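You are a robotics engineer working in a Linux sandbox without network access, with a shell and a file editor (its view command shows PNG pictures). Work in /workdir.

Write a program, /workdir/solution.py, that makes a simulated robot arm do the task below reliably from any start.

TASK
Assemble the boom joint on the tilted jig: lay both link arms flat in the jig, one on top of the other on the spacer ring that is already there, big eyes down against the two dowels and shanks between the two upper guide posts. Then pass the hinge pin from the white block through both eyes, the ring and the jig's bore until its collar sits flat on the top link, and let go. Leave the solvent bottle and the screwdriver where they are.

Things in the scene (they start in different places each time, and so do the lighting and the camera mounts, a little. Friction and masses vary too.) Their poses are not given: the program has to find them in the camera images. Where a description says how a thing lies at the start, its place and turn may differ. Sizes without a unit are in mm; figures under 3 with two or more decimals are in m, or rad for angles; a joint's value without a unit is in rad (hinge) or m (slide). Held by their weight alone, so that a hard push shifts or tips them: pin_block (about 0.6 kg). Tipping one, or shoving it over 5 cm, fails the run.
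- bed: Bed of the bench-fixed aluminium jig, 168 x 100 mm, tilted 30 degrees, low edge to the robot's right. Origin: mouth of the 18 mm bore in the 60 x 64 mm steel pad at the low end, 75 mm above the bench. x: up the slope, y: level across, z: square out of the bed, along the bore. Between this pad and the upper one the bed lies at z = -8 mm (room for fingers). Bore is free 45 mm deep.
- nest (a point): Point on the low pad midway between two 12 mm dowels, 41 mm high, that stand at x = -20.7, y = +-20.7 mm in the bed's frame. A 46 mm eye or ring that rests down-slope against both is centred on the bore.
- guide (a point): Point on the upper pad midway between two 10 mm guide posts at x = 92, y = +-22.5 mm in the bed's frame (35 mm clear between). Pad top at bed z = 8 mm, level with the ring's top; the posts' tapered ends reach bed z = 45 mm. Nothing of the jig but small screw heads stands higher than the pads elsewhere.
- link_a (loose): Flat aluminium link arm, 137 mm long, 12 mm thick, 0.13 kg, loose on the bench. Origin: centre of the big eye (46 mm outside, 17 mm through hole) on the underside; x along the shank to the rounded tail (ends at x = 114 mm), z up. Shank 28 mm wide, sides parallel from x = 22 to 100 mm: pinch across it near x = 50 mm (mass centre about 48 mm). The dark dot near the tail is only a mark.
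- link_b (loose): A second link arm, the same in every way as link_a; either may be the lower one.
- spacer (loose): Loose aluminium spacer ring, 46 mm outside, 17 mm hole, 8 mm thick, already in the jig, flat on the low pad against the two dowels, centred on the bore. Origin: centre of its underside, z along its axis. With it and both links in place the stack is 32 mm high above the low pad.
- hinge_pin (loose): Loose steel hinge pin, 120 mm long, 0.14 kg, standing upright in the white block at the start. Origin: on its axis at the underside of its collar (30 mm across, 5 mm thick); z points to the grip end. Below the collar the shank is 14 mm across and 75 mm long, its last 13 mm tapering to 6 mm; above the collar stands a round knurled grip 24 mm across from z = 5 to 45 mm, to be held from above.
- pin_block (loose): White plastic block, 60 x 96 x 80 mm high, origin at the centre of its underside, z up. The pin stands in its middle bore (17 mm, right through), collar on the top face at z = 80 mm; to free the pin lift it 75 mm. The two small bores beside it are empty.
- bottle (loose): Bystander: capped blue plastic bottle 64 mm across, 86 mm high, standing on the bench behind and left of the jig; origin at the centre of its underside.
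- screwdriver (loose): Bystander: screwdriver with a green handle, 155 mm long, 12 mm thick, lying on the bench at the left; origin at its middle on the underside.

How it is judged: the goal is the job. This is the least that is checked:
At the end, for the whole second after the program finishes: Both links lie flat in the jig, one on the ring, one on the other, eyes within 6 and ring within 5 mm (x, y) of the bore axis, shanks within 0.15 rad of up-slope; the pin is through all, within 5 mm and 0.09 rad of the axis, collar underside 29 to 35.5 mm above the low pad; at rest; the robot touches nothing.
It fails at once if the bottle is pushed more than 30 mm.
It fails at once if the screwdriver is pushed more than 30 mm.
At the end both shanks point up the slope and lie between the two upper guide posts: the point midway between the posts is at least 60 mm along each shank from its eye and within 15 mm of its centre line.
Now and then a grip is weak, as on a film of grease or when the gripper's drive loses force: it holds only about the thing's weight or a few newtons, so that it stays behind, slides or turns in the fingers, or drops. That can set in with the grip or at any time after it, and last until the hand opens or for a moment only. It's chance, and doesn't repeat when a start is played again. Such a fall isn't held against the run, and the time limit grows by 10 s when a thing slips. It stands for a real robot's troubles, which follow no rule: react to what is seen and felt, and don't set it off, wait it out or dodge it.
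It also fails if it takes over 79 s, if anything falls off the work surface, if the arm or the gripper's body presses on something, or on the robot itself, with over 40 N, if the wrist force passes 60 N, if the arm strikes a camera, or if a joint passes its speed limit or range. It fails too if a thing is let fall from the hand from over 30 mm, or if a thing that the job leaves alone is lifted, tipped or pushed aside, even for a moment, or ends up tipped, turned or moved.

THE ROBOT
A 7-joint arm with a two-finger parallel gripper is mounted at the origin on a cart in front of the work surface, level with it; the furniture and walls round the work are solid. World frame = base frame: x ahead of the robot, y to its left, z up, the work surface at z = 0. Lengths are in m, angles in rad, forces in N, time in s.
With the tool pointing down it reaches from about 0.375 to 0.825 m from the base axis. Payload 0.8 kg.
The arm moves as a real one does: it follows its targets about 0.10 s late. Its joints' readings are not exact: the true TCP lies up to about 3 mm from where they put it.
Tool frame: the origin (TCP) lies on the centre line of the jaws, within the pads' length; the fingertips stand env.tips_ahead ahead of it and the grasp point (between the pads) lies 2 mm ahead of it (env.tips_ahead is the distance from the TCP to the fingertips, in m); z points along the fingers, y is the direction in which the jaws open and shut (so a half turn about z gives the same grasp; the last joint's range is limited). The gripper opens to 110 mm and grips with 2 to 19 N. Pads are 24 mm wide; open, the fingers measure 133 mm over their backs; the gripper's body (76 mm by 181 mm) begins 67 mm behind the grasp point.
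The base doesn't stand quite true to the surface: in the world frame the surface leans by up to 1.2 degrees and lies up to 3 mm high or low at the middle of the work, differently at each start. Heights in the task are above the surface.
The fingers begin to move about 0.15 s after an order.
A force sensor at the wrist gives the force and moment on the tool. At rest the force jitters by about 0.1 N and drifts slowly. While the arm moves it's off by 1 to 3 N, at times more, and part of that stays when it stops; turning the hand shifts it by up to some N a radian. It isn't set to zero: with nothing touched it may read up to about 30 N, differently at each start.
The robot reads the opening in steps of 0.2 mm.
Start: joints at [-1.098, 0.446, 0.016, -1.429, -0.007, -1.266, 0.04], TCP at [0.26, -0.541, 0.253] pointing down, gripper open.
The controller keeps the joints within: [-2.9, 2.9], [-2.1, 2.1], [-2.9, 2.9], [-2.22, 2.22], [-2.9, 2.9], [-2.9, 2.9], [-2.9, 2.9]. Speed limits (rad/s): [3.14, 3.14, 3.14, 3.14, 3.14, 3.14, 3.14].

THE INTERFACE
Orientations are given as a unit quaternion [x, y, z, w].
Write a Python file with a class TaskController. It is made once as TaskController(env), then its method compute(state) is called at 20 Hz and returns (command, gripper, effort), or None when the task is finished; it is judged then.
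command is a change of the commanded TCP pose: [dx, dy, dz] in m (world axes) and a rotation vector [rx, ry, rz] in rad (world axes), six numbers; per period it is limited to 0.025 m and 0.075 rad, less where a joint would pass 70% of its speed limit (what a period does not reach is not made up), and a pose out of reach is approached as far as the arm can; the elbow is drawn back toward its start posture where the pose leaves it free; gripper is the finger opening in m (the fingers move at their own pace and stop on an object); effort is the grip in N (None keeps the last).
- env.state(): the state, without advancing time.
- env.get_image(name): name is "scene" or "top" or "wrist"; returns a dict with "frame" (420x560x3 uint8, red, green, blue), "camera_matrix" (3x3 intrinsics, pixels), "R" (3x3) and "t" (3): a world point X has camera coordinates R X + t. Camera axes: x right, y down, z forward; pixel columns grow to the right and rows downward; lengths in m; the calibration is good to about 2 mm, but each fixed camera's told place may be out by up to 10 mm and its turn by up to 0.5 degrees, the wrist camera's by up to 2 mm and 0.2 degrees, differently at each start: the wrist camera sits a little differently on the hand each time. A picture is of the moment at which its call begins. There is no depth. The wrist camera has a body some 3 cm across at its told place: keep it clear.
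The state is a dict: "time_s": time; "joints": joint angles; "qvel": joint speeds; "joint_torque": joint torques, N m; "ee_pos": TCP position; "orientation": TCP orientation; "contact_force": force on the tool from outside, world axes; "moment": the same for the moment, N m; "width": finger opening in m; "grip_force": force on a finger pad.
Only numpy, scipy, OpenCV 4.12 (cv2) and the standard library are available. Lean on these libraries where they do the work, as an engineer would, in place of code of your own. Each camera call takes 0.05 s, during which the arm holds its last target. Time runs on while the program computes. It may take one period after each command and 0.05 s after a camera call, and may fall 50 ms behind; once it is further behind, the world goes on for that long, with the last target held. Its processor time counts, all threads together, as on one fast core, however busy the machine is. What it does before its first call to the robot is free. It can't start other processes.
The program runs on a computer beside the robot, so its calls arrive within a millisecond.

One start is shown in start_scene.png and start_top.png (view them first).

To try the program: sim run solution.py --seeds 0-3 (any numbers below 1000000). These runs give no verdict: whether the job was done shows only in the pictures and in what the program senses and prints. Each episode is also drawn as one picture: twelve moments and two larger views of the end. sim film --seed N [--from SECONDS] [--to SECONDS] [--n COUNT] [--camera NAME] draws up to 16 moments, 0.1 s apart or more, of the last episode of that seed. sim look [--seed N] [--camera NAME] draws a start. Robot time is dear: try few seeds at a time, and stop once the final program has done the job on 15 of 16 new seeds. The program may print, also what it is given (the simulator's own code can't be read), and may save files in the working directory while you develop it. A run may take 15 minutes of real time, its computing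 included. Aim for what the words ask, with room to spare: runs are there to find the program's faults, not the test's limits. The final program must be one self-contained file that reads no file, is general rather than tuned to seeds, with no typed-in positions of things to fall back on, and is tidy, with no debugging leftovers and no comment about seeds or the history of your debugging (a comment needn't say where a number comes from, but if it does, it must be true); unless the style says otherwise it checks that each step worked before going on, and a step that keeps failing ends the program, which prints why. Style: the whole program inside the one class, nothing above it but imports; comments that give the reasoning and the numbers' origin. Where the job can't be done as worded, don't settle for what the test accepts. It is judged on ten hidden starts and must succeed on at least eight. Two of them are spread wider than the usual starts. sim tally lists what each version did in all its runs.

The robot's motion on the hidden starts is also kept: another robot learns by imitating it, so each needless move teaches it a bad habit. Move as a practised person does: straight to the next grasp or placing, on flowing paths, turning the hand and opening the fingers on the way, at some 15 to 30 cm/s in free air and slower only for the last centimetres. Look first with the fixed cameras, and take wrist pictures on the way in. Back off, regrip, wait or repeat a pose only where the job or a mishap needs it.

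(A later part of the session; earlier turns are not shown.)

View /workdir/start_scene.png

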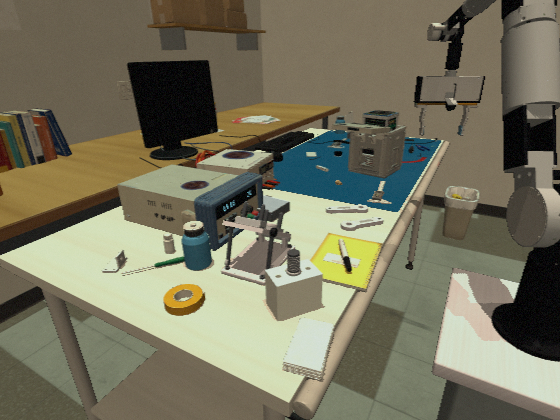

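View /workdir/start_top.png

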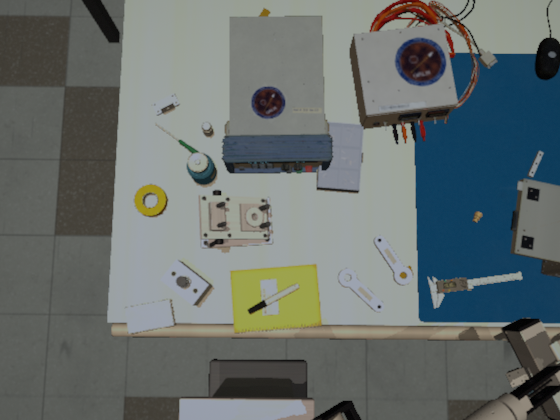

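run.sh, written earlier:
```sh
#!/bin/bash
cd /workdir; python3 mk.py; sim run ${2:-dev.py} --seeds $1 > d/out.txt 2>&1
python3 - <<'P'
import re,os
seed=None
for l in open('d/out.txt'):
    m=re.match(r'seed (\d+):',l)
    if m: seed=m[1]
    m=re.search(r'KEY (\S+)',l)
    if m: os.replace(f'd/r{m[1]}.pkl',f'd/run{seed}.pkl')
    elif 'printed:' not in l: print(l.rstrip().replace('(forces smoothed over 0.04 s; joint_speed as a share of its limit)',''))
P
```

```bash
cd /workdir && wc solution.py && sed -n 1,480p solution.py
```

```bash
cd /workdir && sed -n '481,$p' solution.py
```

```bash
cd /workdir && cat run.sh mk.py show.py tl.py fin.py; sim tally
```

```text
 1153  8420 65806 solution.py
import itertools

import cv2
import numpy as np
from scipy.spatial.transform import Rotation


class TaskController:
    """Stacks two links on the ring in the tilted jig and passes the hinge pin through them.

    The top camera gives a map good to some 20 mm. On every approach the wrist camera fits an edge
    model to what the hand is heading for, and to the part it holds; both come from the same
    picture, so the camera's mounting error cancels. The last millimetres are made by touch.

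    The job is one generator, of which compute() runs one period per call. Poses are 4x4 matrices.
    A hand pose is also kept as a vector (x, y, z, tilt about x, tilt about y, yaw), so that smooth
    strokes can overlap in time and simply be added.
    """

    PERIOD = 0.05

    # From the task's description.
    LINK_WIDTH, LINK_THICKNESS, RING_THICKNESS = 0.028, 0.012, 0.008
    PIN_WIDTH, PIN_SHANK, BLOCK_HEIGHT = 0.024, 0.075, 0.080
    BORE_HEIGHT, SLOPE = 0.075, np.radians(30)
    MAX_OPENING, GRIP = 0.110, 19.0

    # Mean rates of a stroke. Its peak is 1.5 times that, inside the 0.5 m/s and 1.5 rad/s allowed.
    SPEED, TURN_RATE = 0.24, 0.9
    # The last joint stops at 2.9 rad; the rest is margin for a rough estimate of its angle.
    WRIST_RANGE = 2.65
    # The force reading wanders by under 1 N at creeping speed; a weak grip may slide at under 3 N.
    TOUCH = 2.2
    # Measured: with the told focal length, things of known size come out 1 % too far away.
    WRIST_FOCAL = 0.99
    # Share of a model's visible edge points that must lie on edges in the picture.
    # The first is enough to confirm what is expected, the second to believe something unexpected.
    GOOD_FIT, SURE_FIT = 0.45, 0.67
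    TRIES = 4

    UP = np.array([0.0, 0.0, 1.0])
    POINT_DOWN = np.diag([1.0, -1.0, -1.0, 1.0])

    class Mishap(Exception):
        """A step did not work; the text says why."""

    def __init__(self, env):
        cv2.setNumThreads(1)
        self.build_models()
        self.build_solids()
        self.build_grasps(env.tips_ahead)
        self.env = env
        self.state = env.state()
        self.q = self.home = self.to_vector(self.hand())  # the commanded pose
        self.sent = [self.q] * 3                          # the arm is now about at sent[0]
        self.strokes = []                                 # lists of steps still to be sent
        self.opening = self.state["width"]
        self.exit = (self.UP, 0.0)   # direction and length of the straight way out of the present pose
        self.poses = {}              # where things are; a part in the hand is left out
        self.doubt = {}              # how far off each of these may be
        self.kind = {"jig": "jig", "block": "block", "link 1": "link", "link 2": "link", "pin": "pin"}
        self.bystanders = []
        self.first_picture = None
        self.level = 0               # number of parts already in the jig
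        self.held = None             # pose of the held part in the tool frame
        self.held_width, self.held_points = 0.0, None
        self.source = None           # where the held part was taken from
        self.regrip_within = 0.0     # a grip that goes weak this near to there is taken again
        self.spin = 0.0              # turn about the bore with which the held part goes in
        self.script = self.job()

    def compute(self, state):
        self.state = state
        before = self.q
        try:
            next(self.script)
        except StopIteration:
            return None
        turn = Rotation.from_matrix(self.to_pose(self.q)[:3, :3] @ self.to_pose(before)[:3, :3].T)
        return np.r_[self.q[:3] - before[:3], turn.as_rotvec()], self.opening, self.GRIP

    # ------------------------------------------------------------------ the job

    def job(self):
        try:
            self.survey()
            for name in (*self.link_order(), "pin"):
                yield from self.assemble(name)
                self.level += 1
        except self.Mishap as reason:
            print("Giving up:", reason)
            self.halt()
        yield from self.finish_strokes()

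    def assemble(self, name):
        """Bring one part into the jig; after a mishap find it again and start over."""
        for _ in range(self.TRIES):
            grasp = self.choose_grasp(name)
            try:
                yield from self.pick(name, *grasp)
                yield from self.insert_pin() if name == "pin" else self.lay_link(name)
                yield from self.let_go_and_check(name)
                return
            except self.Mishap as reason:
                print(f"{self.state['time_s']:.1f} s, {name}: {reason}")
            yield from self.free_hand(name)
            if (yield from self.find_again(name)):
                self.poses[name] = self.seat()
                return
        raise self.Mishap(f"{name} is not in place after {self.TRIES} tries")

    def survey(self):
        """Map the bench with the top camera while the arm is still out of its view."""
        view = self.first_picture = self.View(self.env.get_image("top"))
        spots = self.dark_spots(view)
        # The jig's low edge is to the right, so its x axis points within 60 degrees of +y.
        bed = self.frame((0, 0, self.BORE_HEIGHT), 0, -self.SLOPE)
        jigs = self.search(view, "jig", self.guesses(view, spots, self.screws[2:4], range(30, 151, 2), bed))
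        blocks = self.search(view, "block", self.guesses(view, spots, [self.block_hole], range(0, 360, 6)))
        links = self.search(view, "link", self.guesses(view, spots, [self.link_dot], range(0, 360, 3)))
        if not jigs or not blocks or len(links) < 2:
            raise self.Mishap("the top camera does not show the jig, the pin block and two links")
        self.poses = {"jig": jigs[0], "block": blocks[0], "link 1": links[0], "link 2": links[1]}
        self.poses["pin"] = self.pin_in_block()
        # The camera may be out by 10 mm and 0.5 degrees, which is 12 mm more at 1.4 m.
        self.doubt = dict.fromkeys(self.poses, 0.028)
        self.bystanders = self.coloured_things(view)

    def link_order(self):
        """Either link may go first: take the order with less travelling and turning."""
        def seconds(order, sides):
            stops = [self.q]
            for name, side in zip(order, sides):
                hand = self.frame((0.05, 0, 0), side) @ self.POINT_DOWN
                stops += [self.to_vector(self.poses[name] @ hand), self.to_vector(self.seat() @ hand)]
            return sum(map(self.duration, np.diff(stops, axis=0)))

        return min(itertools.permutations(("link 1", "link 2")),
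                   key=lambda order: min(seconds(order, sides) for sides in itertools.product((0, np.pi), repeat=2)))

    def seat(self, spin=0.0):
        """Pose in which the next part belongs: on the ring, or on the link before it."""
        height = self.RING_THICKNESS + self.level * self.LINK_THICKNESS
        return self.poses["jig"] @ self.frame((0, 0, height), spin)

    def pin_in_block(self):
        return self.frame(self.apply(self.poses["block"], (0, 0, self.BLOCK_HEIGHT)))

    def stands_in_block(self, name):
        return name == "pin" and np.linalg.norm((self.poses["pin"] - self.pin_in_block())[:3, 3]) < 0.012

    # ------------------------------------------------------------------ picking

    def build_grasps(self, tips_ahead):
        """Tables of the ways to hold each part; a penalty is in seconds' worth of motion."""
        def table(width, rows):
            penalty, x, z, side, lean, aside, gap, spin = np.array(rows).T
            hand = np.array([self.frame((row[1], 0, row[2]), row[3], row[4]) @ self.POINT_DOWN for row in rows])
            offset = hand.copy()
            offset[:, 1, 3] = aside
            return {"penalty": penalty, "held": np.linalg.inv(hand), "offset": offset, "spin": spin,
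                    "seated": np.array([self.frame(yaw=a) for a in spin]) @ hand, "width": width,
                    "opening": np.minimum(width + 2 * (gap + abs(aside)), self.MAX_OPENING)}

        # The plain grasp of a link is upright at its mass centre. Beside the jig or the pin there is
        # no room for the 181 mm gripper body, so the hand may move along the shank, lean along it,
        # or stand off sideways with wider jaws, whose closing slides the link over to the middle.
        # The lowest corner of a 24 mm wide fingertip stays 3 mm above the bench.
        link = [(100 * (abs(aside) + 0.010 - gap) + 20000 * (x - 0.05) ** 2 + 28 * lean ** 2,
                 x, 0.003 + tips_ahead * np.cos(lean) + 0.012 * abs(np.sin(lean)), side, lean, aside, gap, 0)
                for x, lean, aside, gap, side in itertools.product(
                    (0.050, 0.042, 0.058, 0.034, 0.066), (0, 0.3, -0.3, 0.55, -0.55),
                    (0, 0.012, -0.012, 0.024, -0.024, 0.034, -0.034), (0.010, 0.006), (0, np.pi))]
        # Gravity cannot swing the pin in the jaws if they open along the slope. The hand's x axis
        # then lies along the bed's -y, which is also the middle of the last joint's range.
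        standing = [(0, 0, 0.026, side, 0, 0, 0.012, -np.pi / 2 - side) for side in np.radians(range(-180, 180, 15))]
        # A lying pin has its x axis up, its own axis about 13.5 mm above the bench. With the hand
        # 55 degrees off that axis, it is 35 degrees off upright at the bench and 25 at the jig.
        lying = [(100 * abs(aside) + 4 * lean + abs(spin),
                  0.003 - 0.0135 + tips_ahead * np.sin(lean) + 0.012 * np.cos(lean), 0.024,
                  np.pi * (side < 0), side * lean, aside, 0.012, spin)
                 for side, lean, aside, spin in itertools.product(
                     (1, -1), np.radians((55, 70)), (0, 0.015, -0.015, 0.03, -0.03), np.radians(range(-90, 91, 15)))]
        self.grasps = {"link": table(self.LINK_WIDTH, link), "standing pin": table(self.PIN_WIDTH, standing),
                       "lying pin": table(self.PIN_WIDTH, lying)}

    def choose_grasp(self, name):
        """The plainest grasp with least turning that leaves the hand room at both ends of the move."""
        ways = self.grasps["link" if name != "pin" else "lying pin" if self.is_lying(name) else "standing pin"]
        ends = np.array([self.poses[name] @ ways["offset"], self.seat() @ ways["seated"]])
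        yaw = self.to_vector(ends)[..., 5]
        # Turns under half a radian are made on the way at next to no cost.
        cost = ways["penalty"] + np.hypot([yaw[0] - self.goal()[5], yaw[1] - yaw[0]], 0.5).sum(0) / self.TURN_RATE
        # A hand leaning over 50 degrees, or with its last joint near the stop, is not to be relied on.
        usable = np.all((ends[..., 2, 2] < -0.64) & (abs(yaw - self.arm_heading(ends)) < self.WRIST_RANGE), axis=0)
        order = np.flatnonzero(usable)[np.argsort(cost[usable])]
        way_in = np.outer((0, 0.025), self.lift_line(name)[0])[:, None, None]
        best, choice = np.inf, None
        for k in np.array_split(order, len(order) // 16 + 1):
            if not len(k) or cost[k[0]] >= best:
                break
            points = np.array([self.hand_points(opening) for opening in ways["opening"][k]])
            room = np.minimum(self.room(self.apply(ends[0, k], points) + way_in, name).min(0),
                              self.room(self.apply(ends[1, k], self.hand_points(ways["width"] + 0.012)), name) + 0.005)
            # 12 mm covers the map's error between neighbours and the arm's deviation from its path.
            total = np.where(room > -0.002, cost[k] + 1000 * np.maximum(0.012 - room, 0), np.inf)
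            if total.min() < best:
                best, choice = total.min(), k[total.argmin()]
        if choice is None:
            raise self.Mishap(f"there is no room for the hand where {name} lies")
        return (ways[column][choice] for column in ("offset", "opening", "held", "spin"))

    def is_lying(self, name):
        return name == "pin" and self.poses[name][2, 2] < 0.5

    def lift_line(self, name):
        """Direction and length of the straight move that frees a part from where it is."""
        part = self.poses[name]
        if self.is_lying(name):
            return self.UP, 0.02
        if name == "pin":
            return part[:3, 2], self.PIN_SHANK + 0.006
        return part[:3, 2], 0.045 if part[2, 3] > 0.04 else 0.02

    def pick(self, name, offset, opening, held, spin):
        self.opening, self.spin = opening, spin
        in_block = self.stands_in_block(name)

        def target():
            return self.poses[name] @ offset

        def look(view):
            if not in_block:
                return self.locate(view, name)
            found = self.locate(view, "block")
            self.poses["pin"] = self.pin_in_block()
            return found

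        direction, length = self.lift_line(name)
        yield from self.travel(target, direction, 0.05, look, name)
        yield from self.close_on(target, direction, self.PIN_WIDTH if name == "pin" else self.LINK_WIDTH)
        self.held, self.held_width = held, self.state["width"]
        self.held_points = self.pin_points if name == "pin" else self.link_points
        self.source = self.hand() @ held
        self.regrip_within = min(length + 0.02, 0.055)
        self.exit = direction, length
        del self.poses[name]

    def close_on(self, target, up, width):
        """Creep the last millimetres and shut the fingers, easing off if their tips touch down."""
        tare, goal, widths = self.state["contact_force"], target()[:3, 3], []
        for tick in range(50):
            touching = up @ (self.state["contact_force"] - tare) > self.TOUCH
            if touching:
                goal = goal + up * (up @ (self.state["ee_pos"] - goal) + 0.001)
            left = goal - self.coming()
            # The fingers start 0.15 s after the order, so it is given just before arriving.
            if touching or np.linalg.norm(left) < 0.002 or tick > 15:
                self.opening = 0.0
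            yield from self.step(np.clip(0.6 * left, -0.0012, 0.0012))
            if self.opening == 0:
                widths.append(self.state["width"])
                on_part = abs(widths[-1] - width) < 0.002
                if on_part and self.state["grip_force"] > 0.5 * self.GRIP:
                    return
                if widths[-1] < width - 0.005 or len(widths) > 8 and widths[-3] - widths[-1] < 0.0003:
                    break
        if abs(self.state["width"] - width) > 0.003:
            raise self.Mishap(f"the fingers closed to {1000 * self.state['width']:.0f} mm")

    # ------------------------------------------------------------------ placing

    def carry_to_jig(self, name, shift, straight_in):
        """Bring the held part to `shift` (bed axes) from its seat; returns that hand target."""
        def target():
            return self.seat() @ self.frame(shift, self.spin) @ np.linalg.inv(self.held)

        def look(view):
            measured = self.measure_held(view, name)
            return (self.locate(view, "jig") or self.doubt["jig"] < 0.01) and measured

        yield from self.travel(target, self.poses["jig"][:3, 2], straight_in, look)
        return target()

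    def lay_link(self, name):
        """Set the link down 3 mm up-slope of the dowels, then draw it down against them."""
        # The posts end at bed z = 45 mm; from 10 mm above that the link moves along the normal only.
        straight_in = 0.055 - self.RING_THICKNESS - self.level * self.LINK_THICKNESS
        goal = (yield from self.carry_to_jig(name, (0.003, 0, 0), straight_in))[:3, 3]
        axes = self.poses["jig"][:3, :3]
        tare = self.state["contact_force"]
        for _ in range(60):
            left = axes.T @ (goal - self.coming())
            if axes[:, 2] @ (self.state["contact_force"] - tare) > self.TOUCH or left[2] > 0.004:
                break
            yield from self.step(axes @ (0.3 * left[0], 0.3 * left[1], -0.0007))
        if axes[:, 2] @ (self.state["ee_pos"] - goal) > 0.006:
            raise self.Mishap("it touched down above its seat")
        ease_off = axes[:, 2] @ (self.state["ee_pos"] - self.coming()) + 0.0003
        # Up to 7 mm: the 3 mm stand-off, plus the arm's lag and the error of the fit.
        for _ in range(8):
            yield from self.step(axes @ (-0.0009, 0, ease_off))
            force = axes.T @ (self.state["contact_force"] - tare)
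            ease_off = np.clip(5e-5 * (force[2] - self.TOUCH), 0, 0.0003)
            if force[0] > self.TOUCH + 0.25 * max(force[2], 0):  # more than sliding friction
                break

    def insert_pin(self):
        """Thread the pin; if it sticks, draw it back, look again and have one more go."""
        for _ in range(2):
            # From 25 mm above the stack the tip is clear of the dowels, which stand 9 mm higher.
            above = yield from self.carry_to_jig("pin", (0, 0, self.PIN_SHANK), 0.025)
            axes = self.poses["jig"][:3, :3]
            goal = above[:3, 3] - self.PIN_SHANK * axes[:, 2]
            if (yield from self.push_home(goal, axes)):
                return
            self.exit = axes[:, 2], self.PIN_SHANK + 0.015 - axes[:, 2] @ (self.q[:3] - goal)
        raise self.Mishap("it does not go into the bore")

    def push_home(self, goal, axes):
        """Feed the pin along the bore, giving way sideways; True once its collar is down."""
        tare, stuck, smooth = self.state["contact_force"], 0, True
        for _ in range(120):
            force = axes.T @ (self.state["contact_force"] - tare)
            left = axes.T @ (goal - self.coming())
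            to_go = -left[2]
            # 5 mm is the worst error of the two depth estimates; past that the pin has slid in the jaws.
            down = force[2] > 3 and axes[:, 2] @ (self.state["ee_pos"] - goal) < 0.005
            if down or to_go < -0.006:
                # A smooth run with a stop at the right depth is proof enough; otherwise look.
                return down and smooth or self.is_seated(self.wrist_view(), "pin")
            smooth = smooth and force[2] < self.TOUCH
            stuck = stuck + 1 if force[2] > 4 else 0
            if stuck > 8:
                break
            # Steer by the picture until the 13 mm taper is in, and from then on by the side force.
            side = 5e-5 * (force[:2] - np.clip(force[:2], -1.5, 1.5))
            if to_go > self.PIN_SHANK - 0.008 and not stuck:
                side = side + 0.3 * left[:2]
            feed = np.clip(0.3 * to_go - 0.0005, 0.0008, 0.0015 if to_go > self.PIN_SHANK - 0.018 else 0.0035)
            if stuck:
                feed = np.clip(1e-4 * (6 - force[2]), -0.001, 0.0003)
            yield from self.step(axes @ (*side, -feed))
        return False

    def release(self):
        """Open 6 mm each side, and wait only until the pads have left the part."""
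        width, self.held = self.held_width, None
        self.opening = width + 0.012
        for _ in range(20):
            yield from self.step()
            if self.state["width"] > width + 0.004:
                return

    def let_go_and_check(self, name):
        yield from self.release()
        self.poses[name], self.doubt[name] = self.seat(self.spin), 0.008
        # Leave along the fingers, and take the picture on the way out.
        self.add_stroke(np.r_[-0.075 * self.hand()[:3, 2], 0, 0, 0])
        self.exit = self.UP, 0.0
        yield from self.finish_strokes(leave=4)
        if not self.is_seated(self.wrist_view(), name):
            raise self.Mishap("it is not seen in its seat")

    def is_seated(self, view, name):
        """Does the picture show the part in its seat, to within what the camera can tell?"""
        self.locate(view, "jig")
        seat = self.seat(self.spin if name == "pin" else 0.0)
        if name == "pin":
            # The bore fixes the pin sideways, so the picture only has to give its height.
            T, quality = self.track(view, "pin head", [seat @ self.frame((0, 0, z)) for z in (0, 0.01, 0.02)],
                                    0.002, (0.001, 0.001, 0.01), (0.01, 0.01, 0))
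        else:
            T, quality = self.track(view, self.kind[name], [seat], 0.008, 0.006, 0.03)
        if quality < self.GOOD_FIT:
            return False
        error = np.linalg.inv(seat) @ T
        turned = Rotation.from_matrix(error[:3, :3]).magnitude()
        return np.linalg.norm(error[:2, 3]) < 0.0045 and abs(error[2, 3]) < 0.006 and turned < 0.09

    # ------------------------------------------------------------------ after a mishap

    def free_hand(self, name):
        """Stop, put back whatever is still held, and back off far enough to see."""
        self.halt()
        self.regrip_within = 0.0
        try:
            yield from self.finish_strokes()
            if self.held is not None:
                yield from self.put_back(name)
        except self.Mishap as reason:
            if self.held is not None:
                raise
            print(f"{self.state['time_s']:.1f} s, {name}: {reason}")
            self.halt()
        self.poses.setdefault(name, self.source)
        hand = self.to_pose(self.goal())
        tips = self.apply(hand, self.hand_points(self.opening))[-self.FINGER_POINTS:]
        room = min(self.room(tips), tips[:, 2].min())
        self.opening = max(self.opening, 0.04)
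        # Taking at least 0.5 s gives a fallen part time to come to rest.
        back = np.r_[-max(0.06 - max(room, 0), 0) * hand[:3, 2], 0, 0, 0]
        self.add_stroke(back, max(self.duration(back), 0.5))
        self.exit = self.UP, 0.0
        yield from self.finish_strokes()

    def put_back(self, name):
        """Return the held part to where it was taken from, and let go only once it is down."""
        def target():
            return self.source @ np.linalg.inv(self.held)

        self.poses[name] = self.source
        up, length = self.lift_line(name)
        del self.poses[name]
        away = self.goal()[:3] - target()[:3, 3]
        if np.linalg.norm(np.cross(away, up)) > 0.02:
            normal = self.poses["jig"][:3, 2]
            above = normal @ (self.apply(self.to_pose(self.goal()) @ self.held, self.held_points).T
                              - self.poses["jig"][:3, 3:])
            self.exit = normal, np.clip(0.055 - above.min(), 0, 0.1)
            yield from self.travel(lambda: self.frame(length * up) @ target(), up, 0.01,
                                   lambda view: self.measure_held(view, name) or True)
        else:
            self.add_stroke(np.r_[0, 0, 0, (self.to_vector(target()) - self.goal())[3:]])
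        tare = self.state["contact_force"]
        for _ in range(80):
            left = target()[:3, 3] - self.coming()
            if up @ (self.state["contact_force"] - tare) > 4 or up @ left > 0.001:
                break
            yield from self.step(0.3 * (left - up * (up @ left)) - up * np.clip(-0.3 * up @ left, 0.001, 0.003))
        yield from self.release()

    def find_again(self, name):
        """Look for the part from here, from above the jig, then from the top with the arm away.

        Returns True if it turns out to be seated; otherwise its pose is up to date afterwards.
        """
        jig = self.poses["jig"]
        near_jig = np.linalg.norm(self.q[:2] - self.apply(jig, (0.04, 0, 0))[:2]) < 0.13
        view = self.wrist_view()
        if near_jig and self.is_seated(view, name):
            return True
        if self.seen_nearby(view, name) or self.seen_from_top(name, parked=False):
            return False
        if near_jig:
            side = np.pi * (self.q[5] < 0.5)
            yield from self.move_to(jig @ self.frame((0.04, 0, 0.13), side) @ self.POINT_DOWN)
            view = self.wrist_view()
            if self.is_seated(view, name):
                return True
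            if self.seen_nearby(view, name):
                return False
        yield from self.move_to(self.to_pose(self.home))
        if self.seen_from_top(name, parked=True):
            return False
        raise self.Mishap(f"{name} cannot be found again")

    def adopt(self, name, kind, candidates, doubt):
        """Take the first candidate that is not just the other link where it already was."""
        ends = np.array([(0, 0, 0), (0.1, 0, 0)])
        for T in candidates:
            if not any(np.linalg.norm(self.apply(T, ends) - self.apply(pose, ends), axis=1).max() < max(doubt, 0.009)
                       for other, pose in self.poses.items() if other != name and other.startswith("link")):
                self.poses[name], self.doubt[name], self.kind[name] = T, doubt, kind
                return True
        return False

    def seen_nearby(self, view, name):
        """Search a wrist picture: the pin standing in a bore, a link on the bench or askew on the jig."""
        jig = self.poses["jig"]
        if name == "pin":
            self.locate(view, "block")
            places = [self.pin_in_block()] + [self.seat() @ self.frame((0, 0, z)) for z in np.arange(0.01, 0.07, 0.01)]
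            T, quality = self.track(view, "pin head", places, 0.003, (0.002, 0.002, 0.005), (0.02, 0.02, 0))
            return quality > self.SURE_FIT and self.adopt(name, "pin", [T], 0.008)
        # The pattern search is made for the top camera's 2.3 mm per pixel.
        small = view.shrunk((view.centre[2] - 0.04) / view.K[0, 0] / 0.0023)
        spots = self.dark_spots(small)[:16]
        # A link's tail may lie at any height on the jig, its eye level with it or on the dowels.
        planes = [np.eye(4)] + [jig @ self.frame((0.1, 0, z), 0, lean)
```

```text
                                for z in (-0.004, 0.008, 0.02, 0.034) for lean in (-0.2, 0, 0.25, 0.5)]
        guesses = np.concatenate([self.guesses(small, spots, [self.link_dot], range(0, 360, 4), plane=plane)
                                  for plane in planes])
        middles = self.apply(guesses, (0.048, 0, 0))
        on_jig = np.all(abs(self.apply(np.linalg.inv(jig), middles)[:, :2] - (0.035, 0)) < (0.09, 0.055), axis=1)
        fits = [self.track(view, "link", [T], 0.012, 0.01, (0.1, 0.15, 0.05))
                for T in self.search(small, "link", guesses[on_jig | (abs(guesses[:, 2, 3]) < 1e-6)], spread=0.008)]
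        return self.adopt(name, "link", [T for T, quality in sorted(fits, key=lambda fit: -fit[1])
                                         if quality > self.SURE_FIT], 0.008)

    def seen_from_top(self, name, parked):
        """Search the bench with the top camera.

        A link is known by its marks. A link that has turned over and a lying pin have none, so
        they are only sought with the arm parked, where the picture differs from the first one.
        """
        view = self.View(self.env.get_image("top"))
        if name != "pin":
            guesses = self.guesses(view, self.dark_spots(view), [self.link_dot], range(0, 360, 3))
            if self.adopt(name, "link", self.off_the_jig(self.search(view, "link", guesses, 1.58)), 0.028):
                return True
        if not parked:
            return False
        change = cv2.log(view.rgb) - cv2.log(self.first_picture.rgb)
        # A log ratio of 0.015 is about the noise on the bench; a link differs from it by 0.05 or so.
        changed = np.clip(abs(change - np.median(change, axis=(0, 1))).max(-1) / 0.03 - 0.5, 0, 1).astype(np.float32)
        solid = cv2.blur(changed, (5, 5)) > 0.6
        pixels = self.within_reach(view, 2.0 * np.argwhere(solid[::2, ::2])[:, ::-1])
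        # The parked hand is a change too.
        pixels = pixels[np.linalg.norm(view.on_plane(pixels, self.hand()) - self.q[:3], axis=1) > 0.12]
        pixels = pixels[::len(pixels) // 2500 + 1]
        if name == "pin":
            kind, anchor, rest = "fallen pin", (0, 0, 0.02), self.frame((0, 0, 0.015), 0, -np.pi / 2)
        else:
            kind, anchor, rest = "bare link", (0.05, 0, 0.012), np.eye(4)
        guesses = self.guesses(view, pixels, [anchor], range(0, 360, 6), rest)
        return self.adopt(name, kind, self.off_the_jig(self.search(view, kind, guesses, 1.25, changed=changed)), 0.028)

    def off_the_jig(self, poses):
        """Of poses fitted at bench height, drop those that really show something on the jig."""
        corners = self.apply(self.poses["jig"], [(x, y, 0.01) for x in (-0.03, 0.128) for y in (-0.04, 0.04)])
        hull = cv2.convexHull(self.first_picture.project(corners).astype(np.float32))
        return [T for T in poses
                if cv2.pointPolygonTest(hull, self.first_picture.project(self.apply(T, (0.04, 0, 0))), False) < 0]

    # ------------------------------------------------------------------ motion

    def step(self, shift=(0, 0, 0)):
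        """One period: advance all strokes, add `shift`, then see whether the part is still held."""
        self.q = self.q + np.r_[shift, 0, 0, 0] + sum(stroke.pop(0) for stroke in self.strokes)
        self.strokes = [stroke for stroke in self.strokes if stroke]
        self.sent = self.sent[1:] + [self.q]
        yield
        if self.held is None:
            return
        if self.state["width"] < self.held_width - 0.005:
            self.held = None
            raise self.Mishap("it slipped out of the fingers")
        lifted = np.linalg.norm((self.hand() @ self.held - self.source)[:3, 3])
        if lifted > self.regrip_within:
            self.regrip_within = 0.0
        elif self.state["grip_force"] < 0.5 * self.GRIP:
            raise self.Mishap("the grip went weak")

    def goal(self):
        """The commanded pose once all strokes have run out."""
        return self.q + sum(sum(stroke) for stroke in self.strokes)

    def coming(self):
        """Where the hand will really end up: measured now, plus all it has yet to follow.

        Joint friction leaves the arm a millimetre or two off its target; steering by this removes
        that without the overshoot the 0.1 s lag would cause.
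        """
        return self.state["ee_pos"] + (self.goal() - self.sent[0])[:3]

    def duration(self, change):
        """Time for a stroke; the root keeps a short one's acceleration near 1.2 m/s^2."""
        distance, angle = np.linalg.norm(change[:3]), np.linalg.norm(change[3:])
        return max(np.hypot(distance / self.SPEED, angle / self.TURN_RATE), 2.2 * np.sqrt(distance + 0.1 * angle))

    def ease(self, seconds):
        u = np.linspace(0, 1, max(int(np.ceil(seconds / self.PERIOD)), 2) + 1)
        return u * u * (3 - 2 * u)

    def add_stroke(self, change, seconds=None):
        self.strokes.append(list(np.outer(np.diff(self.ease(seconds or self.duration(change))), change)))

    def finish_strokes(self, leave=0):
        while max(map(len, self.strokes), default=0) > leave:
            yield from self.step()

    def halt(self):
        velocity = self.sent[-1] - self.sent[-2]
        self.strokes = [[0.55 * velocity, 0.2 * velocity]]

    def route(self, end, entry, straight_in, ignore):
        """Quickest flowing path to `end` that clears everything: way out, crossing and way in.

        The three strokes overlap, except for the straight first and last parts that free the hand
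        from one place and lead it into the next. Returns the path and the crossing's first period.
        """
        start = self.goal()
        out, straight_out = np.r_[self.exit[0], 0, 0, 0], self.exit[1]
        back = np.r_[entry, 0, 0, 0]
        points = self.hand_points(max(self.opening, self.state["width"]))
        if self.held is not None:
            points = np.vstack([self.apply(self.held, self.held_points), points])

        def room(path):
            return self.room(self.apply(self.to_pose(path), points), ignore)

        from_here = np.clip(back @ (start - end) - straight_in, 0.002, 0.11)
        routes = []
        for extra_out, extra_in, arch in itertools.product(
                (0.025, 0.06, 0.11) if straight_out else (0,), (from_here, 0.025, 0.06, 0.11), (0, 0.03, 0.06, 0.1)):
            rise, fall = out * (straight_out + extra_out), -back * (straight_in + extra_in)
            cross = end - start - rise - fall
            if extra_in < 0.025 and self.duration(cross) > 0.5:
                continue  # a corner this tight would all but stop the hand
            a, c = self.ease(self.duration(rise)), self.ease(1.25 * self.duration(fall))
            b = self.ease(np.hypot(self.duration(cross), 2 * arch / self.SPEED))
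            begin = np.searchsorted(a, straight_out / (straight_out + extra_out)) - 1 if straight_out else 0
            finish = begin + len(b) - 1
            drop = max(finish - np.searchsorted(c, extra_in / (straight_in + extra_in)), begin)
            ticks = np.arange(max(drop + len(c), len(a)))
            a, b, c = (s[np.clip(ticks - first, 0, len(s) - 1)] for s, first in ((a, 0), (b, begin), (c, drop)))
            path = start + np.outer(a, rise) + np.outer(b, cross) + np.outer(c, fall)
            path[:, 2] += arch * 4 * b * (1 - b)
            length = np.linalg.norm(np.diff(path[:, :3], axis=0), axis=1).sum()
            routes.append((len(path) * self.PERIOD + 3 * length, path, begin, finish, b))
        # Keep 25 mm clear, or near the ends as much as there is at the ends themselves.
        at_start, at_end = room(np.array([start + out * straight_out, end + back * straight_in])) - 0.002
        best = (-np.inf,)
        for _, path, begin, finish, b in sorted(routes, key=lambda route: route[0]):
            k = np.arange(begin + 1, finish, 3)
            need = np.minimum(np.minimum(at_start + 0.1 * b[k], at_end + 0.1 * (1 - b[k])), 0.025)
            spare = (room(path[k]) - need).min()
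            if spare > best[0]:
                best = spare, path, begin
            if spare >= 0:
                break
        return best[1:]

    def move_to(self, pose):
        path, _ = self.route(self.to_vector(pose), self.UP, 0.0, None)
        self.strokes.append(list(np.diff(path, axis=0)))
        self.exit = self.UP, 0.0
        yield from self.finish_strokes()
        for _ in range(2):  # the arm's lag
            yield from self.step()

    def travel(self, target, entry, straight_in, look, ignore=None):
        """Go to 5 mm short of target(), correcting from three wrist pictures on the way in.

        look(view) updates what target() depends on and tells whether it could. This returns while
        the hand is still moving, so that the creeping that follows joins on without a stop.
        """
        def end():
            return self.to_vector(target()) + np.r_[0.005 * entry, 0, 0, 0]

        for _ in range(3):
            path, begin = self.route(end(), entry, straight_in, ignore)
            self.strokes.append(list(np.diff(path, axis=0)))
            out, found = self.exit[0], False
            self.exit = self.UP, 0.0
            # Distance still to go, a radian counting as the 0.1 to 0.2 m it swings the view by.
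            away = np.linalg.norm((path - path[-1]) * (1, 1, 1, 0.2, 0.2, 0.1), axis=1)
            looks = sorted({np.flatnonzero(away > min(straight_in + extra, 0.9 * away.max()))[-1]
                            for extra in (0.085, 0.025, -0.015)})
            for tick in range(len(path) - 2):
                # On reversing, joint friction pulls the hand 4 mm off line: steer back while in a bore.
                astray = path[tick, :3] - self.state["ee_pos"] - (self.q - self.sent[0])[:3]
                yield from self.step(0.4 * (astray - out * (out @ astray)) * (tick < begin))
                if tick not in looks:
                    continue
                if look(self.wrist_view()):
                    found, change = True, end() - self.goal()
                    if np.linalg.norm(change * (1, 1, 1, 0.1, 0.1, 0.1)) > 0.3 * away[tick] + 0.002:
                        break  # too much to make up on the way: plan afresh from here
                    self.add_stroke(change, max(0.3, 0.8 * self.duration(change)))
                elif not found and tick == looks[-1]:
                    raise self.Mishap("the wrist camera does not show what it should")
            else:
                return
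            self.halt()
        raise self.Mishap("the target does not keep still")

    # ------------------------------------------------------------------ room for the hand

    FINGER_POINTS = 42

    def build_solids(self):
        """Boxes (lowest corner, highest corner) round each thing in its own frame, and hand points.

        In mm, from the task's description; the jig's underside, its side knobs and the place of
        the wrist camera were read from pictures and the camera's calibration.
        """
        posts = [((x - r, y - r, 0), (x + r, y + r, top))
                 for x, half, r, top in ((-20.7, 20.7, 6, 41), (92, 22.5, 5, 45)) for y in (-half, half)]
        link = [((-23, -23, 0), (23, 23, 12)), ((0, -14, 0), (114, 14, 12))]
        pin = [((-12, -12, 0), (12, 12, 45)), ((-7, -7, -75), (7, 7, 0))]
        boxes = {
            "jig": posts + [((-40, -50, -20), (128, 50, -4)), ((-30, -32, -8), (31, 32, 0)),
                            ((-23, -23, 0), (23, 23, 8)), ((76, -32, -8), (110, 32, 8)), ((74, -66, -28), (98, 66, -4))],
            "stand": [((-40, -52, -75), (125, 52, -65)), ((-30, -50, -75), (110, 50, -15)), ((60, -62, -75), (110, 62, 25))],
            "block": [((-48, -30, 0), (48, 30, 80))],
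            "pin": pin, "fallen pin": pin, "link": link, "bare link": link}
        self.boxes = {kind: np.array(corners) / 1000 for kind, corners in boxes.items()}
        body = [(x, y, -65) for x in np.linspace(-38, 38, 5) for y in np.linspace(-90.5, 90.5, 10)]
        body += [(x, y, z) for x in (-38, 38) for y in np.linspace(-90.5, 90.5, 9) for z in (-90, -120)]
        camera = [(79 + x, -21 + y, z) for x in (-17, 17) for y in (-17, 17) for z in (-120, -150)]
        self.body_points = np.array(body + camera) / 1000
        self.link_points = np.array([(x, side * y, z) for side in (-1, 1) for z in (0, 12) for x, y in (
            (-23, 10), (-10, 23), (12, 23), (40, 14), (65, 14), (90, 14), (114, 12))]) / 1000
        self.pin_points = np.array([(0, 0, -75)] + [(x * r, y * r, z) for x in (-1, 1) for y in (-1, 1)
                                                    for r, z in ((5, -62), (5, -32), (11, 0))]) / 1000

    def hand_points(self, opening):
        """Points on the hand in the tool frame, those of the fingers last."""
        tip = self.env.tips_ahead
        section = ((0, tip), (0.009, tip), (0, 0), (0.011, 0), (0.012, -0.015), (0.012, -0.032), (0.012, -0.05))
        fingers = [(x, side * (opening / 2 + y), z) for x in (-0.012, 0, 0.012) for side in (-1, 1) for y, z in section]
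        return np.vstack([self.body_points, fingers])

    def room(self, points, ignore=None):
        """Least distance from each set of hand points to the things on the bench.

        The fingers are placed more exactly than the rest is mapped, so they get 7 mm of credit.
        """
        jig = self.poses["jig"]
        solids = [(pose, self.boxes[self.kind[name]]) for name, pose in self.poses.items() if name != ignore]
        solids += [(jig @ self.frame(pitch=self.SLOPE), self.boxes["stand"])] + self.bystanders
        least = np.ones(points.shape[:-1])
        for pose, boxes in solids:
            local = (points - pose[:3, 3]) @ pose[:3, :3]
            near = np.all((local > boxes[:, 0].min(0) - 0.07) & (local < boxes[:, 1].max(0) + 0.07), axis=-1)
            gaps = np.maximum(boxes[:, :1] - local[near], local[near] - boxes[:, 1:])
            distance = np.linalg.norm(np.maximum(gaps, 0), axis=-1) + np.minimum(gaps.max(-1), 0)
            least[near] = np.minimum(least[near], distance.min(0))
        least[..., -self.FINGER_POINTS:] += 0.007
        return least.min(-1)

    def coloured_things(self, view):
        """Boxes round the bystanders, which unlike the bench and the parts are coloured.

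        Blue ones (bottle, meter) are taken as 115 mm high, the meter's height in the pictures;
        yellow ones (notebook, tape) only matter to the fingertips. The blue mat is flat, and is
        told apart by its size.
        """
        red, _, blue = np.moveaxis(view.rgb, -1, 0)
        white = np.median((blue / red)[view.log > np.percentile(view.log, 80)])
        parts = [self.apply(pose, (x, 0, 0)) for pose in self.poses.values() for x in (0, 0.05)]
        things = []
        for mask, height in ((blue > 1.25 * white * red, 0.115), (blue < 0.6 * white * red, 0.008)):
            mask = cv2.morphologyEx(mask.astype(np.uint8), cv2.MORPH_OPEN, np.ones((3, 3)))
            for contour in cv2.findContours(mask, cv2.RETR_EXTERNAL, cv2.CHAIN_APPROX_SIMPLE)[0]:
< truncated lines 258-424 >
...ack(parts)
        share = np.clip(-model[:, 2] / np.maximum(eye[2] - model[:, 2], 1e-6), 0, 1)
        behind_collar = np.linalg.norm(model[:, :2] + share[:, None] * (eye[:2] - model[:, :2]), axis=1) < 0.016
        return model[(model[:, 2] >= 0) | ~behind_collar]

    # ------------------------------------------------------------------ vision

    class View:
        """One picture with its camera, and a mask of what the hand does not hide."""

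        def __init__(self, shot, focal=1.0):
            self.shot = shot
            self.K = np.array(shot["camera_matrix"], float) @ np.diag([focal, focal, 1])
            self.R, self.t = np.array(shot["R"], float), np.array(shot["t"], float)
            self.centre = -self.R.T @ self.t
            self.rgb = cv2.GaussianBlur(shot["frame"].astype(np.float32), (0, 0), 0.6) + 8
            # In log brightness a mark has the same contrast in shadow as in light.
            self.log = cv2.log(cv2.cvtColor(self.rgb, cv2.COLOR_RGB2GRAY))
            self.free = np.ones(self.log.shape, np.uint8)

        def shrunk(self, factor):
            frame = cv2.resize(self.shot["frame"], None, fx=factor, fy=factor, interpolation=cv2.INTER_AREA)
            K = np.array([[factor, 0, (factor - 1) / 2], [0, factor, (factor - 1) / 2], [0, 0, 1]]) @ self.K
            return type(self)(dict(self.shot, frame=frame, camera_matrix=K))

        def project(self, points):
            c = points @ self.R.T + self.t
            return c[..., :2] / np.maximum(c[..., 2:], 1e-3) * np.diag(self.K)[:2] + self.K[:2, 2]

        def on_plane(self, pixels, plane=np.eye(4)):
            """Where the pixels' rays meet the xy plane of the given pose."""
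            rays = np.c_[pixels, np.ones(len(pixels))] @ np.linalg.inv(self.K).T @ self.R
            return self.centre + rays * ((plane[:3, 3] - self.centre) @ plane[:3, 2] / (rays @ plane[:3, 2]))[:, None]

        def hide(self, points):
            hull = cv2.convexHull(np.clip(self.project(points), -3000, 3000).astype(np.int32))
            cv2.fillConvexPoly(self.free, hull, 0)

        def sees(self, pixels):
            return cv2.remap(self.free, pixels[None].astype(np.float32), None, cv2.INTER_NEAREST)[0] > 0

        @staticmethod
        def sample(image, pixels):
            return cv2.remap(image, pixels.astype(np.float32), None, cv2.INTER_LINEAR, borderMode=cv2.BORDER_REPLICATE)

    def wrist_view(self):
        self.state = self.env.state()  # the hand's pose at the moment of the picture
        view = self.View(self.env.get_image("wrist"), self.WRIST_FOCAL)
        half = self.state["width"] / 2
        for side in (-1, 1):
            # Half width, thickness and height of a finger's sections, matched to the pictures.
            view.hide(self.apply(self.hand(), [
                (x * wide, side * (half + y), z) for x in (-1, 1)
                for wide, thick, z in ((0.011, 0.009, 0.015), (0.014, 0.012, -0.03), (0.016, 0.012, -0.065))
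                for y in (-0.0005, thick)]))
        return view

    def locate(self, view, name):
        """Improve a thing's pose from a wrist picture; False if the model does not fit."""
        before = self.poses[name]
        kind = "pin head" if name == "pin" and not self.is_lying(name) else self.kind[name]
        # The bench leans by 0.02 rad at most; a part that has fallen may lie any way.
        tilt = 0.008 if name == "jig" or before[2, 2] > 0.9998 else 0.05
        turn = (0.05, 0.08, 0) if name == "pin" else (tilt, tilt, 0.03)
        for window in (self.doubt[name], self.doubt[name] + 0.012):
            depths = (0,) if window < 0.01 else (0, -0.007, 0.007)
            T, quality = self.track(view, kind, [self.frame((0, 0, z)) @ before for z in depths],
                                    window, min(window / 3, 0.005), turn)
            if quality >= self.GOOD_FIT:
                break
        else:
            return False
        if min(self.doubt.values()) > 0.02:
            # The top camera's error is nearly the same all over the bench: correct the whole map.
            shift = self.frame((T - before)[:3, 3])
            self.poses = {other: shift @ pose for other, pose in self.poses.items()}
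            self.bystanders = [(shift @ pose, box) for pose, box in self.bystanders]
            self.doubt = dict.fromkeys(self.doubt, 0.014)
        self.poses[name], self.doubt[name] = T, 0.007
        return True

    def measure_held(self, view, name):
        """Find how the part sits in the jaws, which let it slide and turn only in their own plane."""
        hand = self.hand()
        # The prior is stated along the part's own axes, of which this one lies across the jaws.
        across = abs(self.held[1, :3])
        prior = 0.004 - 0.002 * across, 0.004 + 0.03 * across
        T, quality = self.track(view, self.kind[name], [hand @ self.held], 0.004, *prior)
        measured = quality >= self.GOOD_FIT
        if quality < self.SURE_FIT:
            # Up to the jig's slope, in steps that the fit can bridge (the pin's tip is on a long lever).
            turns = np.array([0.04, 0.08, 0.12, 0.16, 0.21, 0.26, 0.33, 0.42, 0.52])
            options = [self.frame((0, 0, slide), 0, turn) @ self.held for turn in (0, *turns, *-turns)
                       for slide in ((0, 0.01) if name == "pin" else (0,))]
            slipped, better = self.track(view, self.kind[name], hand @ np.array(options), 0.004, *prior)
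            if better > max(quality + 0.08, self.SURE_FIT):
                T, measured = slipped, True
        if measured:
            self.held = np.linalg.inv(hand) @ T
        view.hide(self.apply(hand @ self.held, self.held_points))
        return measured

    def edges_in(self, view, model, T):
        """Pixels of the model's points, and the unit normals there pointing outwards."""
        pixels = view.project(self.apply(T, model[:, :3]))
        along = view.project(self.apply(T, model[:, :3] + 1e-4 * model[:, 3:6])) - pixels
        along /= np.sqrt((along * along).sum(-1, keepdims=True)) + 1e-12
        return pixels, np.stack([-along[..., 1], along[..., 0]], -1)

    @staticmethod
    def contrast(view, model, pixels, normals, reach):
        """Mean step across the edges; it is capped so that a few shadow edges cannot outvote the rest."""
        step = view.sample(view.log, pixels + reach * normals) - view.sample(view.log, pixels - reach * normals)
        return np.where(model[:, 6] > 0, np.clip(step / 0.2, -1, 1), 0.5 * np.minimum(abs(step) / 0.06, 1)).mean(-1)

    def track(self, view, kind, guesses, window, shift, turn):
        """Best fit within `window` of any guess: slide each over the picture, then refine the best.

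        The first guess is the expected one and always gets refined. Returns (pose, quality).
        """
        starts = []
        for T in guesses:
            model = self.model(kind, view, T)
            pixels, normals = self.edges_in(view, model, T)
            visible = view.sees(pixels)
            if visible.sum() < 0.25 * len(model):
                continue
            scale = view.K[0, 0] / (view.R @ self.apply(T, model[:, :3].mean(0)) + view.t)[2]
            span = 2 * np.arange(-(window * scale // 2), window * scale // 2 + 1, dtype=np.float32)
            grid = np.stack(np.meshgrid(span, span), -1).reshape(-1, 1, 2)
            score = self.contrast(view, model[visible], pixels[visible].astype(np.float32) + grid,
                                  normals[visible].astype(np.float32), 2.0)
            starts.append((score.max() * len(model), model, self.frame(view.R[:2].T @ grid[score.argmax(), 0] / scale) @ T))
        if not starts:
            return guesses[0], 0.0
        # Totals are compared, not shares, or a pose that hides most of the model would win.
        starts = starts[:1] + sorted(starts[1:], key=lambda start: -start[0])[:3]
        fits = [self.refine(view, model, T, shift, turn) for _, model, T in starts]
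        evidence = np.array([quality * len(start[1]) for (_, quality), start in zip(fits, starts)])
        return fits[0 if evidence[0] > 0.95 * evidence.max() else evidence.argmax()]

    def refine(self, view, model, T, shift, turn, reaches=(5, 4, 3, 2, 1.5)):
        """Robust Gauss-Newton fit of the model to the nearest edges within `reaches` pixels.

        shift and turn are the prior's standard deviations along and about the model's own axes.
        Returns the pose and the share of visible model points that ended up on an edge.
        """
        sigma = np.r_[np.broadcast_to(shift, 3), np.broadcast_to(turn, 3)] + 1e-7
        pivot, dark, rows = model[:, :3].mean(0), model[:, 6] > 0, np.arange(len(model))
        vote = np.where(dark, 1, 0.5)

        def moved(x):
            D = np.tile(np.eye(4), (len(x), 1, 1))
            D[:, :3, :3] = Rotation.from_rotvec(x[:, 3:]).as_matrix()
            D[:, :3, 3] = x[:, :3] + pivot - D[:, :3, :3] @ pivot
            return T @ D

        x = np.zeros(6)
        for reach in reaches:
            poses = moved(x + np.vstack([np.zeros(6), 1e-5 * np.eye(6)]))
            pixels, normals = self.edges_in(view, model, poses[0])
            J = ((view.project(self.apply(poses[1:], model[:, :3])) - pixels) * normals).sum(-1).T / 1e-5
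            # Along each normal, take the nearest clear peak of the slope, to a fraction of a pixel.
            s = np.arange(-reach - 1, reach + 1.01, 0.5)
            profile = view.sample(view.rgb, pixels[:, None] + s[:, None] * normals[:, None])
            slope = profile[:, 2:] - profile[:, :-2]
            slope = np.where(dark[:, None], slope.mean(-1), np.sqrt((slope ** 2).mean(-1)))
            peak = (slope[:, 1:-1] >= slope[:, :-2]) & (slope[:, 1:-1] > slope[:, 2:])
            strength = np.maximum(slope[:, 1:-1] / profile[:, 2:-2].mean(-1) * peak, 0)
            k = (np.sqrt(np.minimum(strength, 0.15)) * np.exp(-0.5 * (s[2:-2] / reach) ** 2)).argmax(1)
            a, b, c = (slope[rows, k + i] for i in range(3))
            offset = s[k + 2] + 0.5 * np.clip(0.5 * (a - c) / np.minimum(a - 2 * b + c, -1e-6), -1, 1)
            visible, strength = view.sees(pixels), strength[rows, k]
            trust = visible * vote * np.minimum(strength / np.where(dark, 0.08, 0.05), 1)
            step = np.zeros(6)
            for _ in range(4):
                weighted = J.T * trust / (1 + ((offset - J @ step) / (0.3 * reach)) ** 2) ** 2
                step = np.linalg.solve(weighted @ J + np.diag(sigma ** -2.0), weighted @ offset - x / sigma ** 2)
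            x += step
        hit = visible & (abs(offset - J @ step) < 0.8) & (strength > np.where(dark, 0.04, 0.012))
        return moved(x[None])[0], vote @ hit / max(vote @ visible, 0.4 * vote.sum())

    @staticmethod
    def within_reach(view, pixels):
        ground = view.on_plane(pixels)
        return pixels[(ground[:, 0] > 0.28) & (np.hypot(ground[:, 0], ground[:, 1]) < 0.85)]

    def dark_spots(self, view):
        """Pixels of the small round dark marks (link dots, screws, bores), the clearest first."""
        depth = cv2.GaussianBlur(view.log, (0, 0), 3.0) - cv2.GaussianBlur(view.log, (0, 0), 1.0)
        peaks = (depth == cv2.dilate(depth, np.ones((5, 5)))) & (depth > 0.04)
        v, u = np.array(np.nonzero(peaks[1:-1, 1:-1])) + 1
        before, after = np.c_[depth[v, u - 1], depth[v - 1, u]], np.c_[depth[v, u + 1], depth[v + 1, u]]
        pixels = np.c_[u, v] + 0.5 * (after - before) / (2 * depth[v, u, None] - before - after + 1e-6)
        pixels = self.within_reach(view, pixels)
        if not len(pixels):
            return pixels
        angles = np.linspace(0, 2 * np.pi, 12, endpoint=False)
        around = view.sample(view.log, pixels[:, None] + 3.3 * np.c_[np.cos(angles), np.sin(angles)])
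        rise = np.percentile(around, 25, axis=1) - view.sample(view.log, pixels[None])[0]
        return pixels[np.argsort(-rise)[:100]]

    def guesses(self, view, pixels, anchors, headings, rest=np.eye(4), plane=np.eye(4)):
        """Poses that put an anchor on a pixel, for a thing at `rest` on `plane` at each heading."""
        turned = np.array([plane @ self.frame(yaw=a) @ rest for a in np.radians(headings)])
        poses = []
        for anchor in anchors:
            places = view.on_plane(pixels, plane @ self.frame(self.apply(rest, anchor)))
            stack = np.tile(turned, (len(pixels), 1, 1, 1))
            stack[..., :3, 3] += places[:, None] - self.apply(turned, anchor)
            poses.append(stack.reshape(-1, 4, 4))
        return np.concatenate(poses)

    def search(self, view, kind, guesses, least=1.3, spread=0.02, changed=None):
        """The fits among many guesses, best first, `spread` apart, with at least the merit `least`.

        Merit is the edge fit's quality plus the correlation with the thing's pattern, so 2 at best.
        The pattern is sought in the picture, or if given in a map of where the picture has changed.
        """
        if not len(guesses):
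            return []
        pattern = self.patterns[kind]
        shade = pattern[:, 3] - pattern[:, 3].mean()
        # Subtracting a closing removes shadows, which are wider than the marks (on the block, the pin).
        size = 15 if kind == "block" else 7
        unshaded = view.log - cv2.morphologyEx(view.log, cv2.MORPH_CLOSE, np.ones((size, size)))
        images = (view.log, unshaded) if changed is None else (changed,)

        def likeness(poses):
            pixels = view.project(self.apply(poses, pattern[:, :3]))
            seen = np.array([view.sample(image, pixels) for image in images])
            seen -= seen.mean(-1, keepdims=True)
            return (seen @ shade / (np.linalg.norm(seen, axis=-1) + 0.02)).max(0) / np.linalg.norm(shade)

        score = np.concatenate([likeness(part) for part in np.array_split(guesses, len(guesses) // 4000 + 1)])
        if changed is not None:
            # Where a part used to lie has changed as well, but shows no edges now.
            keep = np.argsort(-score)[:4000]
            guesses, edges = guesses[keep], self.model(kind, view, guesses[keep[0]])
            score = score[keep] + 3 * self.contrast(view, edges, *self.edges_in(view, edges, guesses), 1.0)
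        middles = self.apply(guesses, pattern[:, :3].mean(0))
        # Things stay on their plane; a fallen pin's normal to that plane is its x axis.
        prior = ((0, 0.005, 0.005), (0.1, 0, 0)) if kind == "fallen pin" else ((0.005, 0.005, 0), (0, 0, 0.1))
        fits = []
        for _ in range(6 if changed is None else 12):
            best = score.argmax()
            T, quality = self.refine(view, self.model(kind, view, guesses[best]), guesses[best], *prior, (2, 1.5, 1))
            fits.append((quality + likeness(T[None])[0], T))
            score[np.linalg.norm(middles - middles[best], axis=1) < spread] = -1
        return [T for merit, T in sorted(fits, key=lambda fit: -fit[0]) if merit > least]
```

```text
#!/bin/bash
cd /workdir; python3 mk.py; sim run ${2:-dev.py} --seeds $1 > d/out.txt 2>&1
python3 - <<'P'
import re,os
seed=None
for l in open('d/out.txt'):
    m=re.match(r'seed (\d+):',l)
    if m: seed=m[1]
    m=re.search(r'KEY (\S+)',l)
    if m: os.replace(f'd/r{m[1]}.pkl',f'd/run{seed}.pkl')
    elif 'printed:' not in l and 'drawn' not in l: print(l.rstrip().replace('(forces smoothed over 0.04 s; joint_speed as a share of its limit)',''))
P
import os
s=open('/workdir/solution.py').read()
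s+='''

import pickle, os, time, warnings
warnings.simplefilter('ignore')
INJECT=%s
_Base=TaskController
class TaskController(_Base):
    def __init__(s,env):
        s.L=[];s.V=[];s.S=[];s.inj=None;s.open_for=0
        super().__init__(env)
    def note(s,*a):
        o=[]
        for x in a:
            if isinstance(x,np.ndarray) and x.shape==(4,4): x=np.r_[x[:3,3]*1e3,Rotation.from_matrix(x[:3,:3]).as_euler('ZYX',degrees=True)]
            o.append(x)
        s.L.append((s.state['time_s'],o))
    def track(s,view,kind,G,*a,**k):
        r=super().track(view,kind,G,*a,**k); view.fits.append((s.model(kind,view,r[0]),kind,r[0].copy(),r[1]))
        s.note('track',[v for v in view.all if v.shot['frame'].shape[0]==420].index(view),kind,r[1],r[0],(np.linalg.inv(G[0])@r[0])[:3,3]*1e3); return r
    def search(s,view,kind,G,*a,**k):
        r=super().search(view,kind,G,*a,**k)
        for T in r: view.fits.append((s.model(kind,view,T),kind,T.copy(),0.)); s.note('search',kind,T)
        return r
    def measure_held(s,view,name):
        r=super().measure_held(view,name); s.note('held',r,s.held); return r
    def choose_grasp(s,name):
        r=list(super().choose_grasp(name)); s.note('grasp',name,r[0],r[1],r[3]); return r
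    def route(s,*a):
        r=super().route(*a); s.note('route',len(r[0]),r[0][:,2].max(),r[0][-1]); return r
    def release(s):
        s.note('release',np.linalg.inv(s.seat(s.spin))@s.hand()@s.held); yield from super().release()
    def push_home(s,*a):
        r=yield from super().push_home(*a); s.note('push',r); return r
    class View(_Base.View):
        all=[]
        def __init__(v,shot,*a):
            super().__init__(shot,*a); v.fits=[]; v.all.append(v); v.focal=a[0] if a else 1
    def compute(s,st):
        s.S.append((st,s.q,s.opening))
        try: r=super().compute(st)
        except Exception:
            s.dump(); raise
        if r is None: s.dump(); return r
        if INJECT:
            if s.inj is None:
                c=s.View.all[0].centre; s.inj=list(INJECT[int(abs(c[0])*1e6)%%len(INJECT)]); print('inject',s.inj)
            if s.inj and s.held is not None and s.level==s.inj[0]:
                P=(s.hand()@s.held)[:3,3]; a=np.linalg.norm(P-s.source[:3,3]); b=np.linalg.norm(P-s.seat()[:3,3])
                if (s.inj[1]>0 and a>s.inj[1]) or (s.inj[1]<0 and b<-s.inj[1]): s.open_for=3; s.inj=[]
            if s.open_for: s.open_for-=1; r=(r[0],.06,r[2])
        return r
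    def dump(s):
        key='%%.4f'%%s.View.all[0].centre[0]+'%%.4f'%%s.View.all[0].centre[1]
        fin={n:s.env.get_image(n) for n in ('top','scene','wrist')}
        pickle.dump(dict(L=s.L,S=s.S,fin=fin,poses=s.poses,V=[dict(shot=v.shot,fits=v.fits,free=np.packbits(v.free),dist=v.focal) for v in s.View.all if v.shot['frame'].shape[0]==420]),open('d/r%%s.pkl'%%key,'wb'))
        print('KEY',key,)
        print('level',s.level,'t %%.1f'%%s.state['time_s'])
'''%os.environ.get('INJECT','None')
open('/workdir/dev.py','w').write(s)
import pickle,sys,numpy as np,cv2
from solution import TaskController as C
np.set_printoptions(precision=2,suppress=True,linewidth=170)
d=pickle.load(open(f'd/run{sys.argv[1]}.pkl','rb'));skip=sys.argv[2].split(',') if len(sys.argv)>2 else []
for t,o in d['L']:
    if o[0] not in skip: print('%.2f'%t,*[('%.4f'%x if isinstance(x,(float,np.floating)) else x) for x in o])
A=[]
for i,r in enumerate(d['V']):
    v=C.View(r['shot'],r['dist']);a=np.clip(v.shot['frame']*1.25,0,255).astype(np.uint8)
    fr=np.unpackbits(r['free']).reshape(420,560);cv2.drawContours(a,cv2.findContours(1-fr,cv2.RETR_LIST,cv2.CHAIN_APPROX_NONE)[0],-1,(0,160,0),1)
    for j,(m,T0,T,q) in enumerate(r['fits']):
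        for u in v.project(C.apply(T,m[:,:3])): cv2.circle(a,tuple(np.round(np.clip(u,-99,999)).astype(int).tolist()),1,(255,0,0),-1)
        cv2.putText(a,'%.2f'%q,(40+50*j,20),0,.5,(255,255,0))
    cv2.putText(a,str(i),(5,20),0,.5,(255,255,0));A.append(a)
if len(sys.argv)>3: A=eval('A[%s]'%sys.argv[3])
else: A=A[1:]
while len(A)%4: A.append(A[0]*0)
cv2.imwrite('d/w.png',np.vstack([np.hstack(A[i:i+4]) for i in range(0,len(A),4)])[...,::-1])
import pickle,sys,numpy as np
np.set_printoptions(precision=1,suppress=True,linewidth=170)
d=pickle.load(open(f'd/run{sys.argv[1]}.pkl','rb'));a,b=map(float,sys.argv[2:4])
for st,q,o in d['S']:
    if a<=st['time_s']<=b: print('%.2f'%st['time_s'],st['ee_pos']*1e3,(q[:3]-st['ee_pos'])*1e3,'F',st['contact_force'],'w %.1f g %.1f'%(st['width']*1e3,st['grip_force']))
import pickle,sys,cv2,numpy as np
A=[]
for s in sys.argv[1:]:
    a=cv2.resize(pickle.load(open(f'd/run{s}.pkl','rb'))['fin']['top']['frame'][130:370,100:480],None,fx=1.7,fy=1.7,interpolation=cv2.INTER_CUBIC);cv2.putText(a,s,(5,25),0,.8,(255,0,0),2);A.append(a)
while len(A)%3: A.append(A[0]*0)
cv2.imwrite('d/w.png',np.vstack([np.hstack(A[i:i+3]) for i in range(0,len(A),3)])[...,::-1])
version 1, cap.py: 12 runs, on seeds 0-11; peak wrist force 0 N, highest fall 0 mm, largest shift of a thing to be left alone 0 mm
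version 2, ex.py: 1 runs, on seeds 0; peak wrist force 1 N, highest fall 0 mm, largest shift of a thing to be left alone 0 mm
version 3, dev.py: 1 runs, on seeds 0; peak wrist force 10 N, highest fall 0 mm, largest shift of a thing to be left alone 5 mm
version 4, dev.py: 11 runs, on seeds 1-11; peak wrist force 27 N, highest fall 80 mm, largest shift of a thing to be left alone 6 mm
version 5, dev.py: 12 runs, on seeds 0-11; peak wrist force 20 N, highest fall 33 mm, largest shift of a thing to be left alone 26 mm
version 6, dev.py: 7 runs, on seeds 1-3,6-7,9,11; peak wrist force 15 N, highest fall 0 mm, largest shift of a thing to be left alone 6 mm
version 7, dev.py: 10 runs, on seeds 20-29; peak wrist force 15 N, highest fall 136 mm, largest shift of a thing to be left alone 6 mm
version 8, dev.py: 2 runs, on seeds 23,25; peak wrist force 10 N, highest fall 127 mm, largest shift of a thing to be left alone 6 mm
version 9, dev.py: 2 runs, on seeds 26,28; peak wrist force 9 N, highest fall 74 mm, largest shift of a thing to be left alone 3 mm
version 10, dev.py: 6 runs, on seeds 30-35; peak wrist force 42 N, highest fall 62 mm, largest shift of a thing to be left alone 5 mm
The program as it stands hasn't run.
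```

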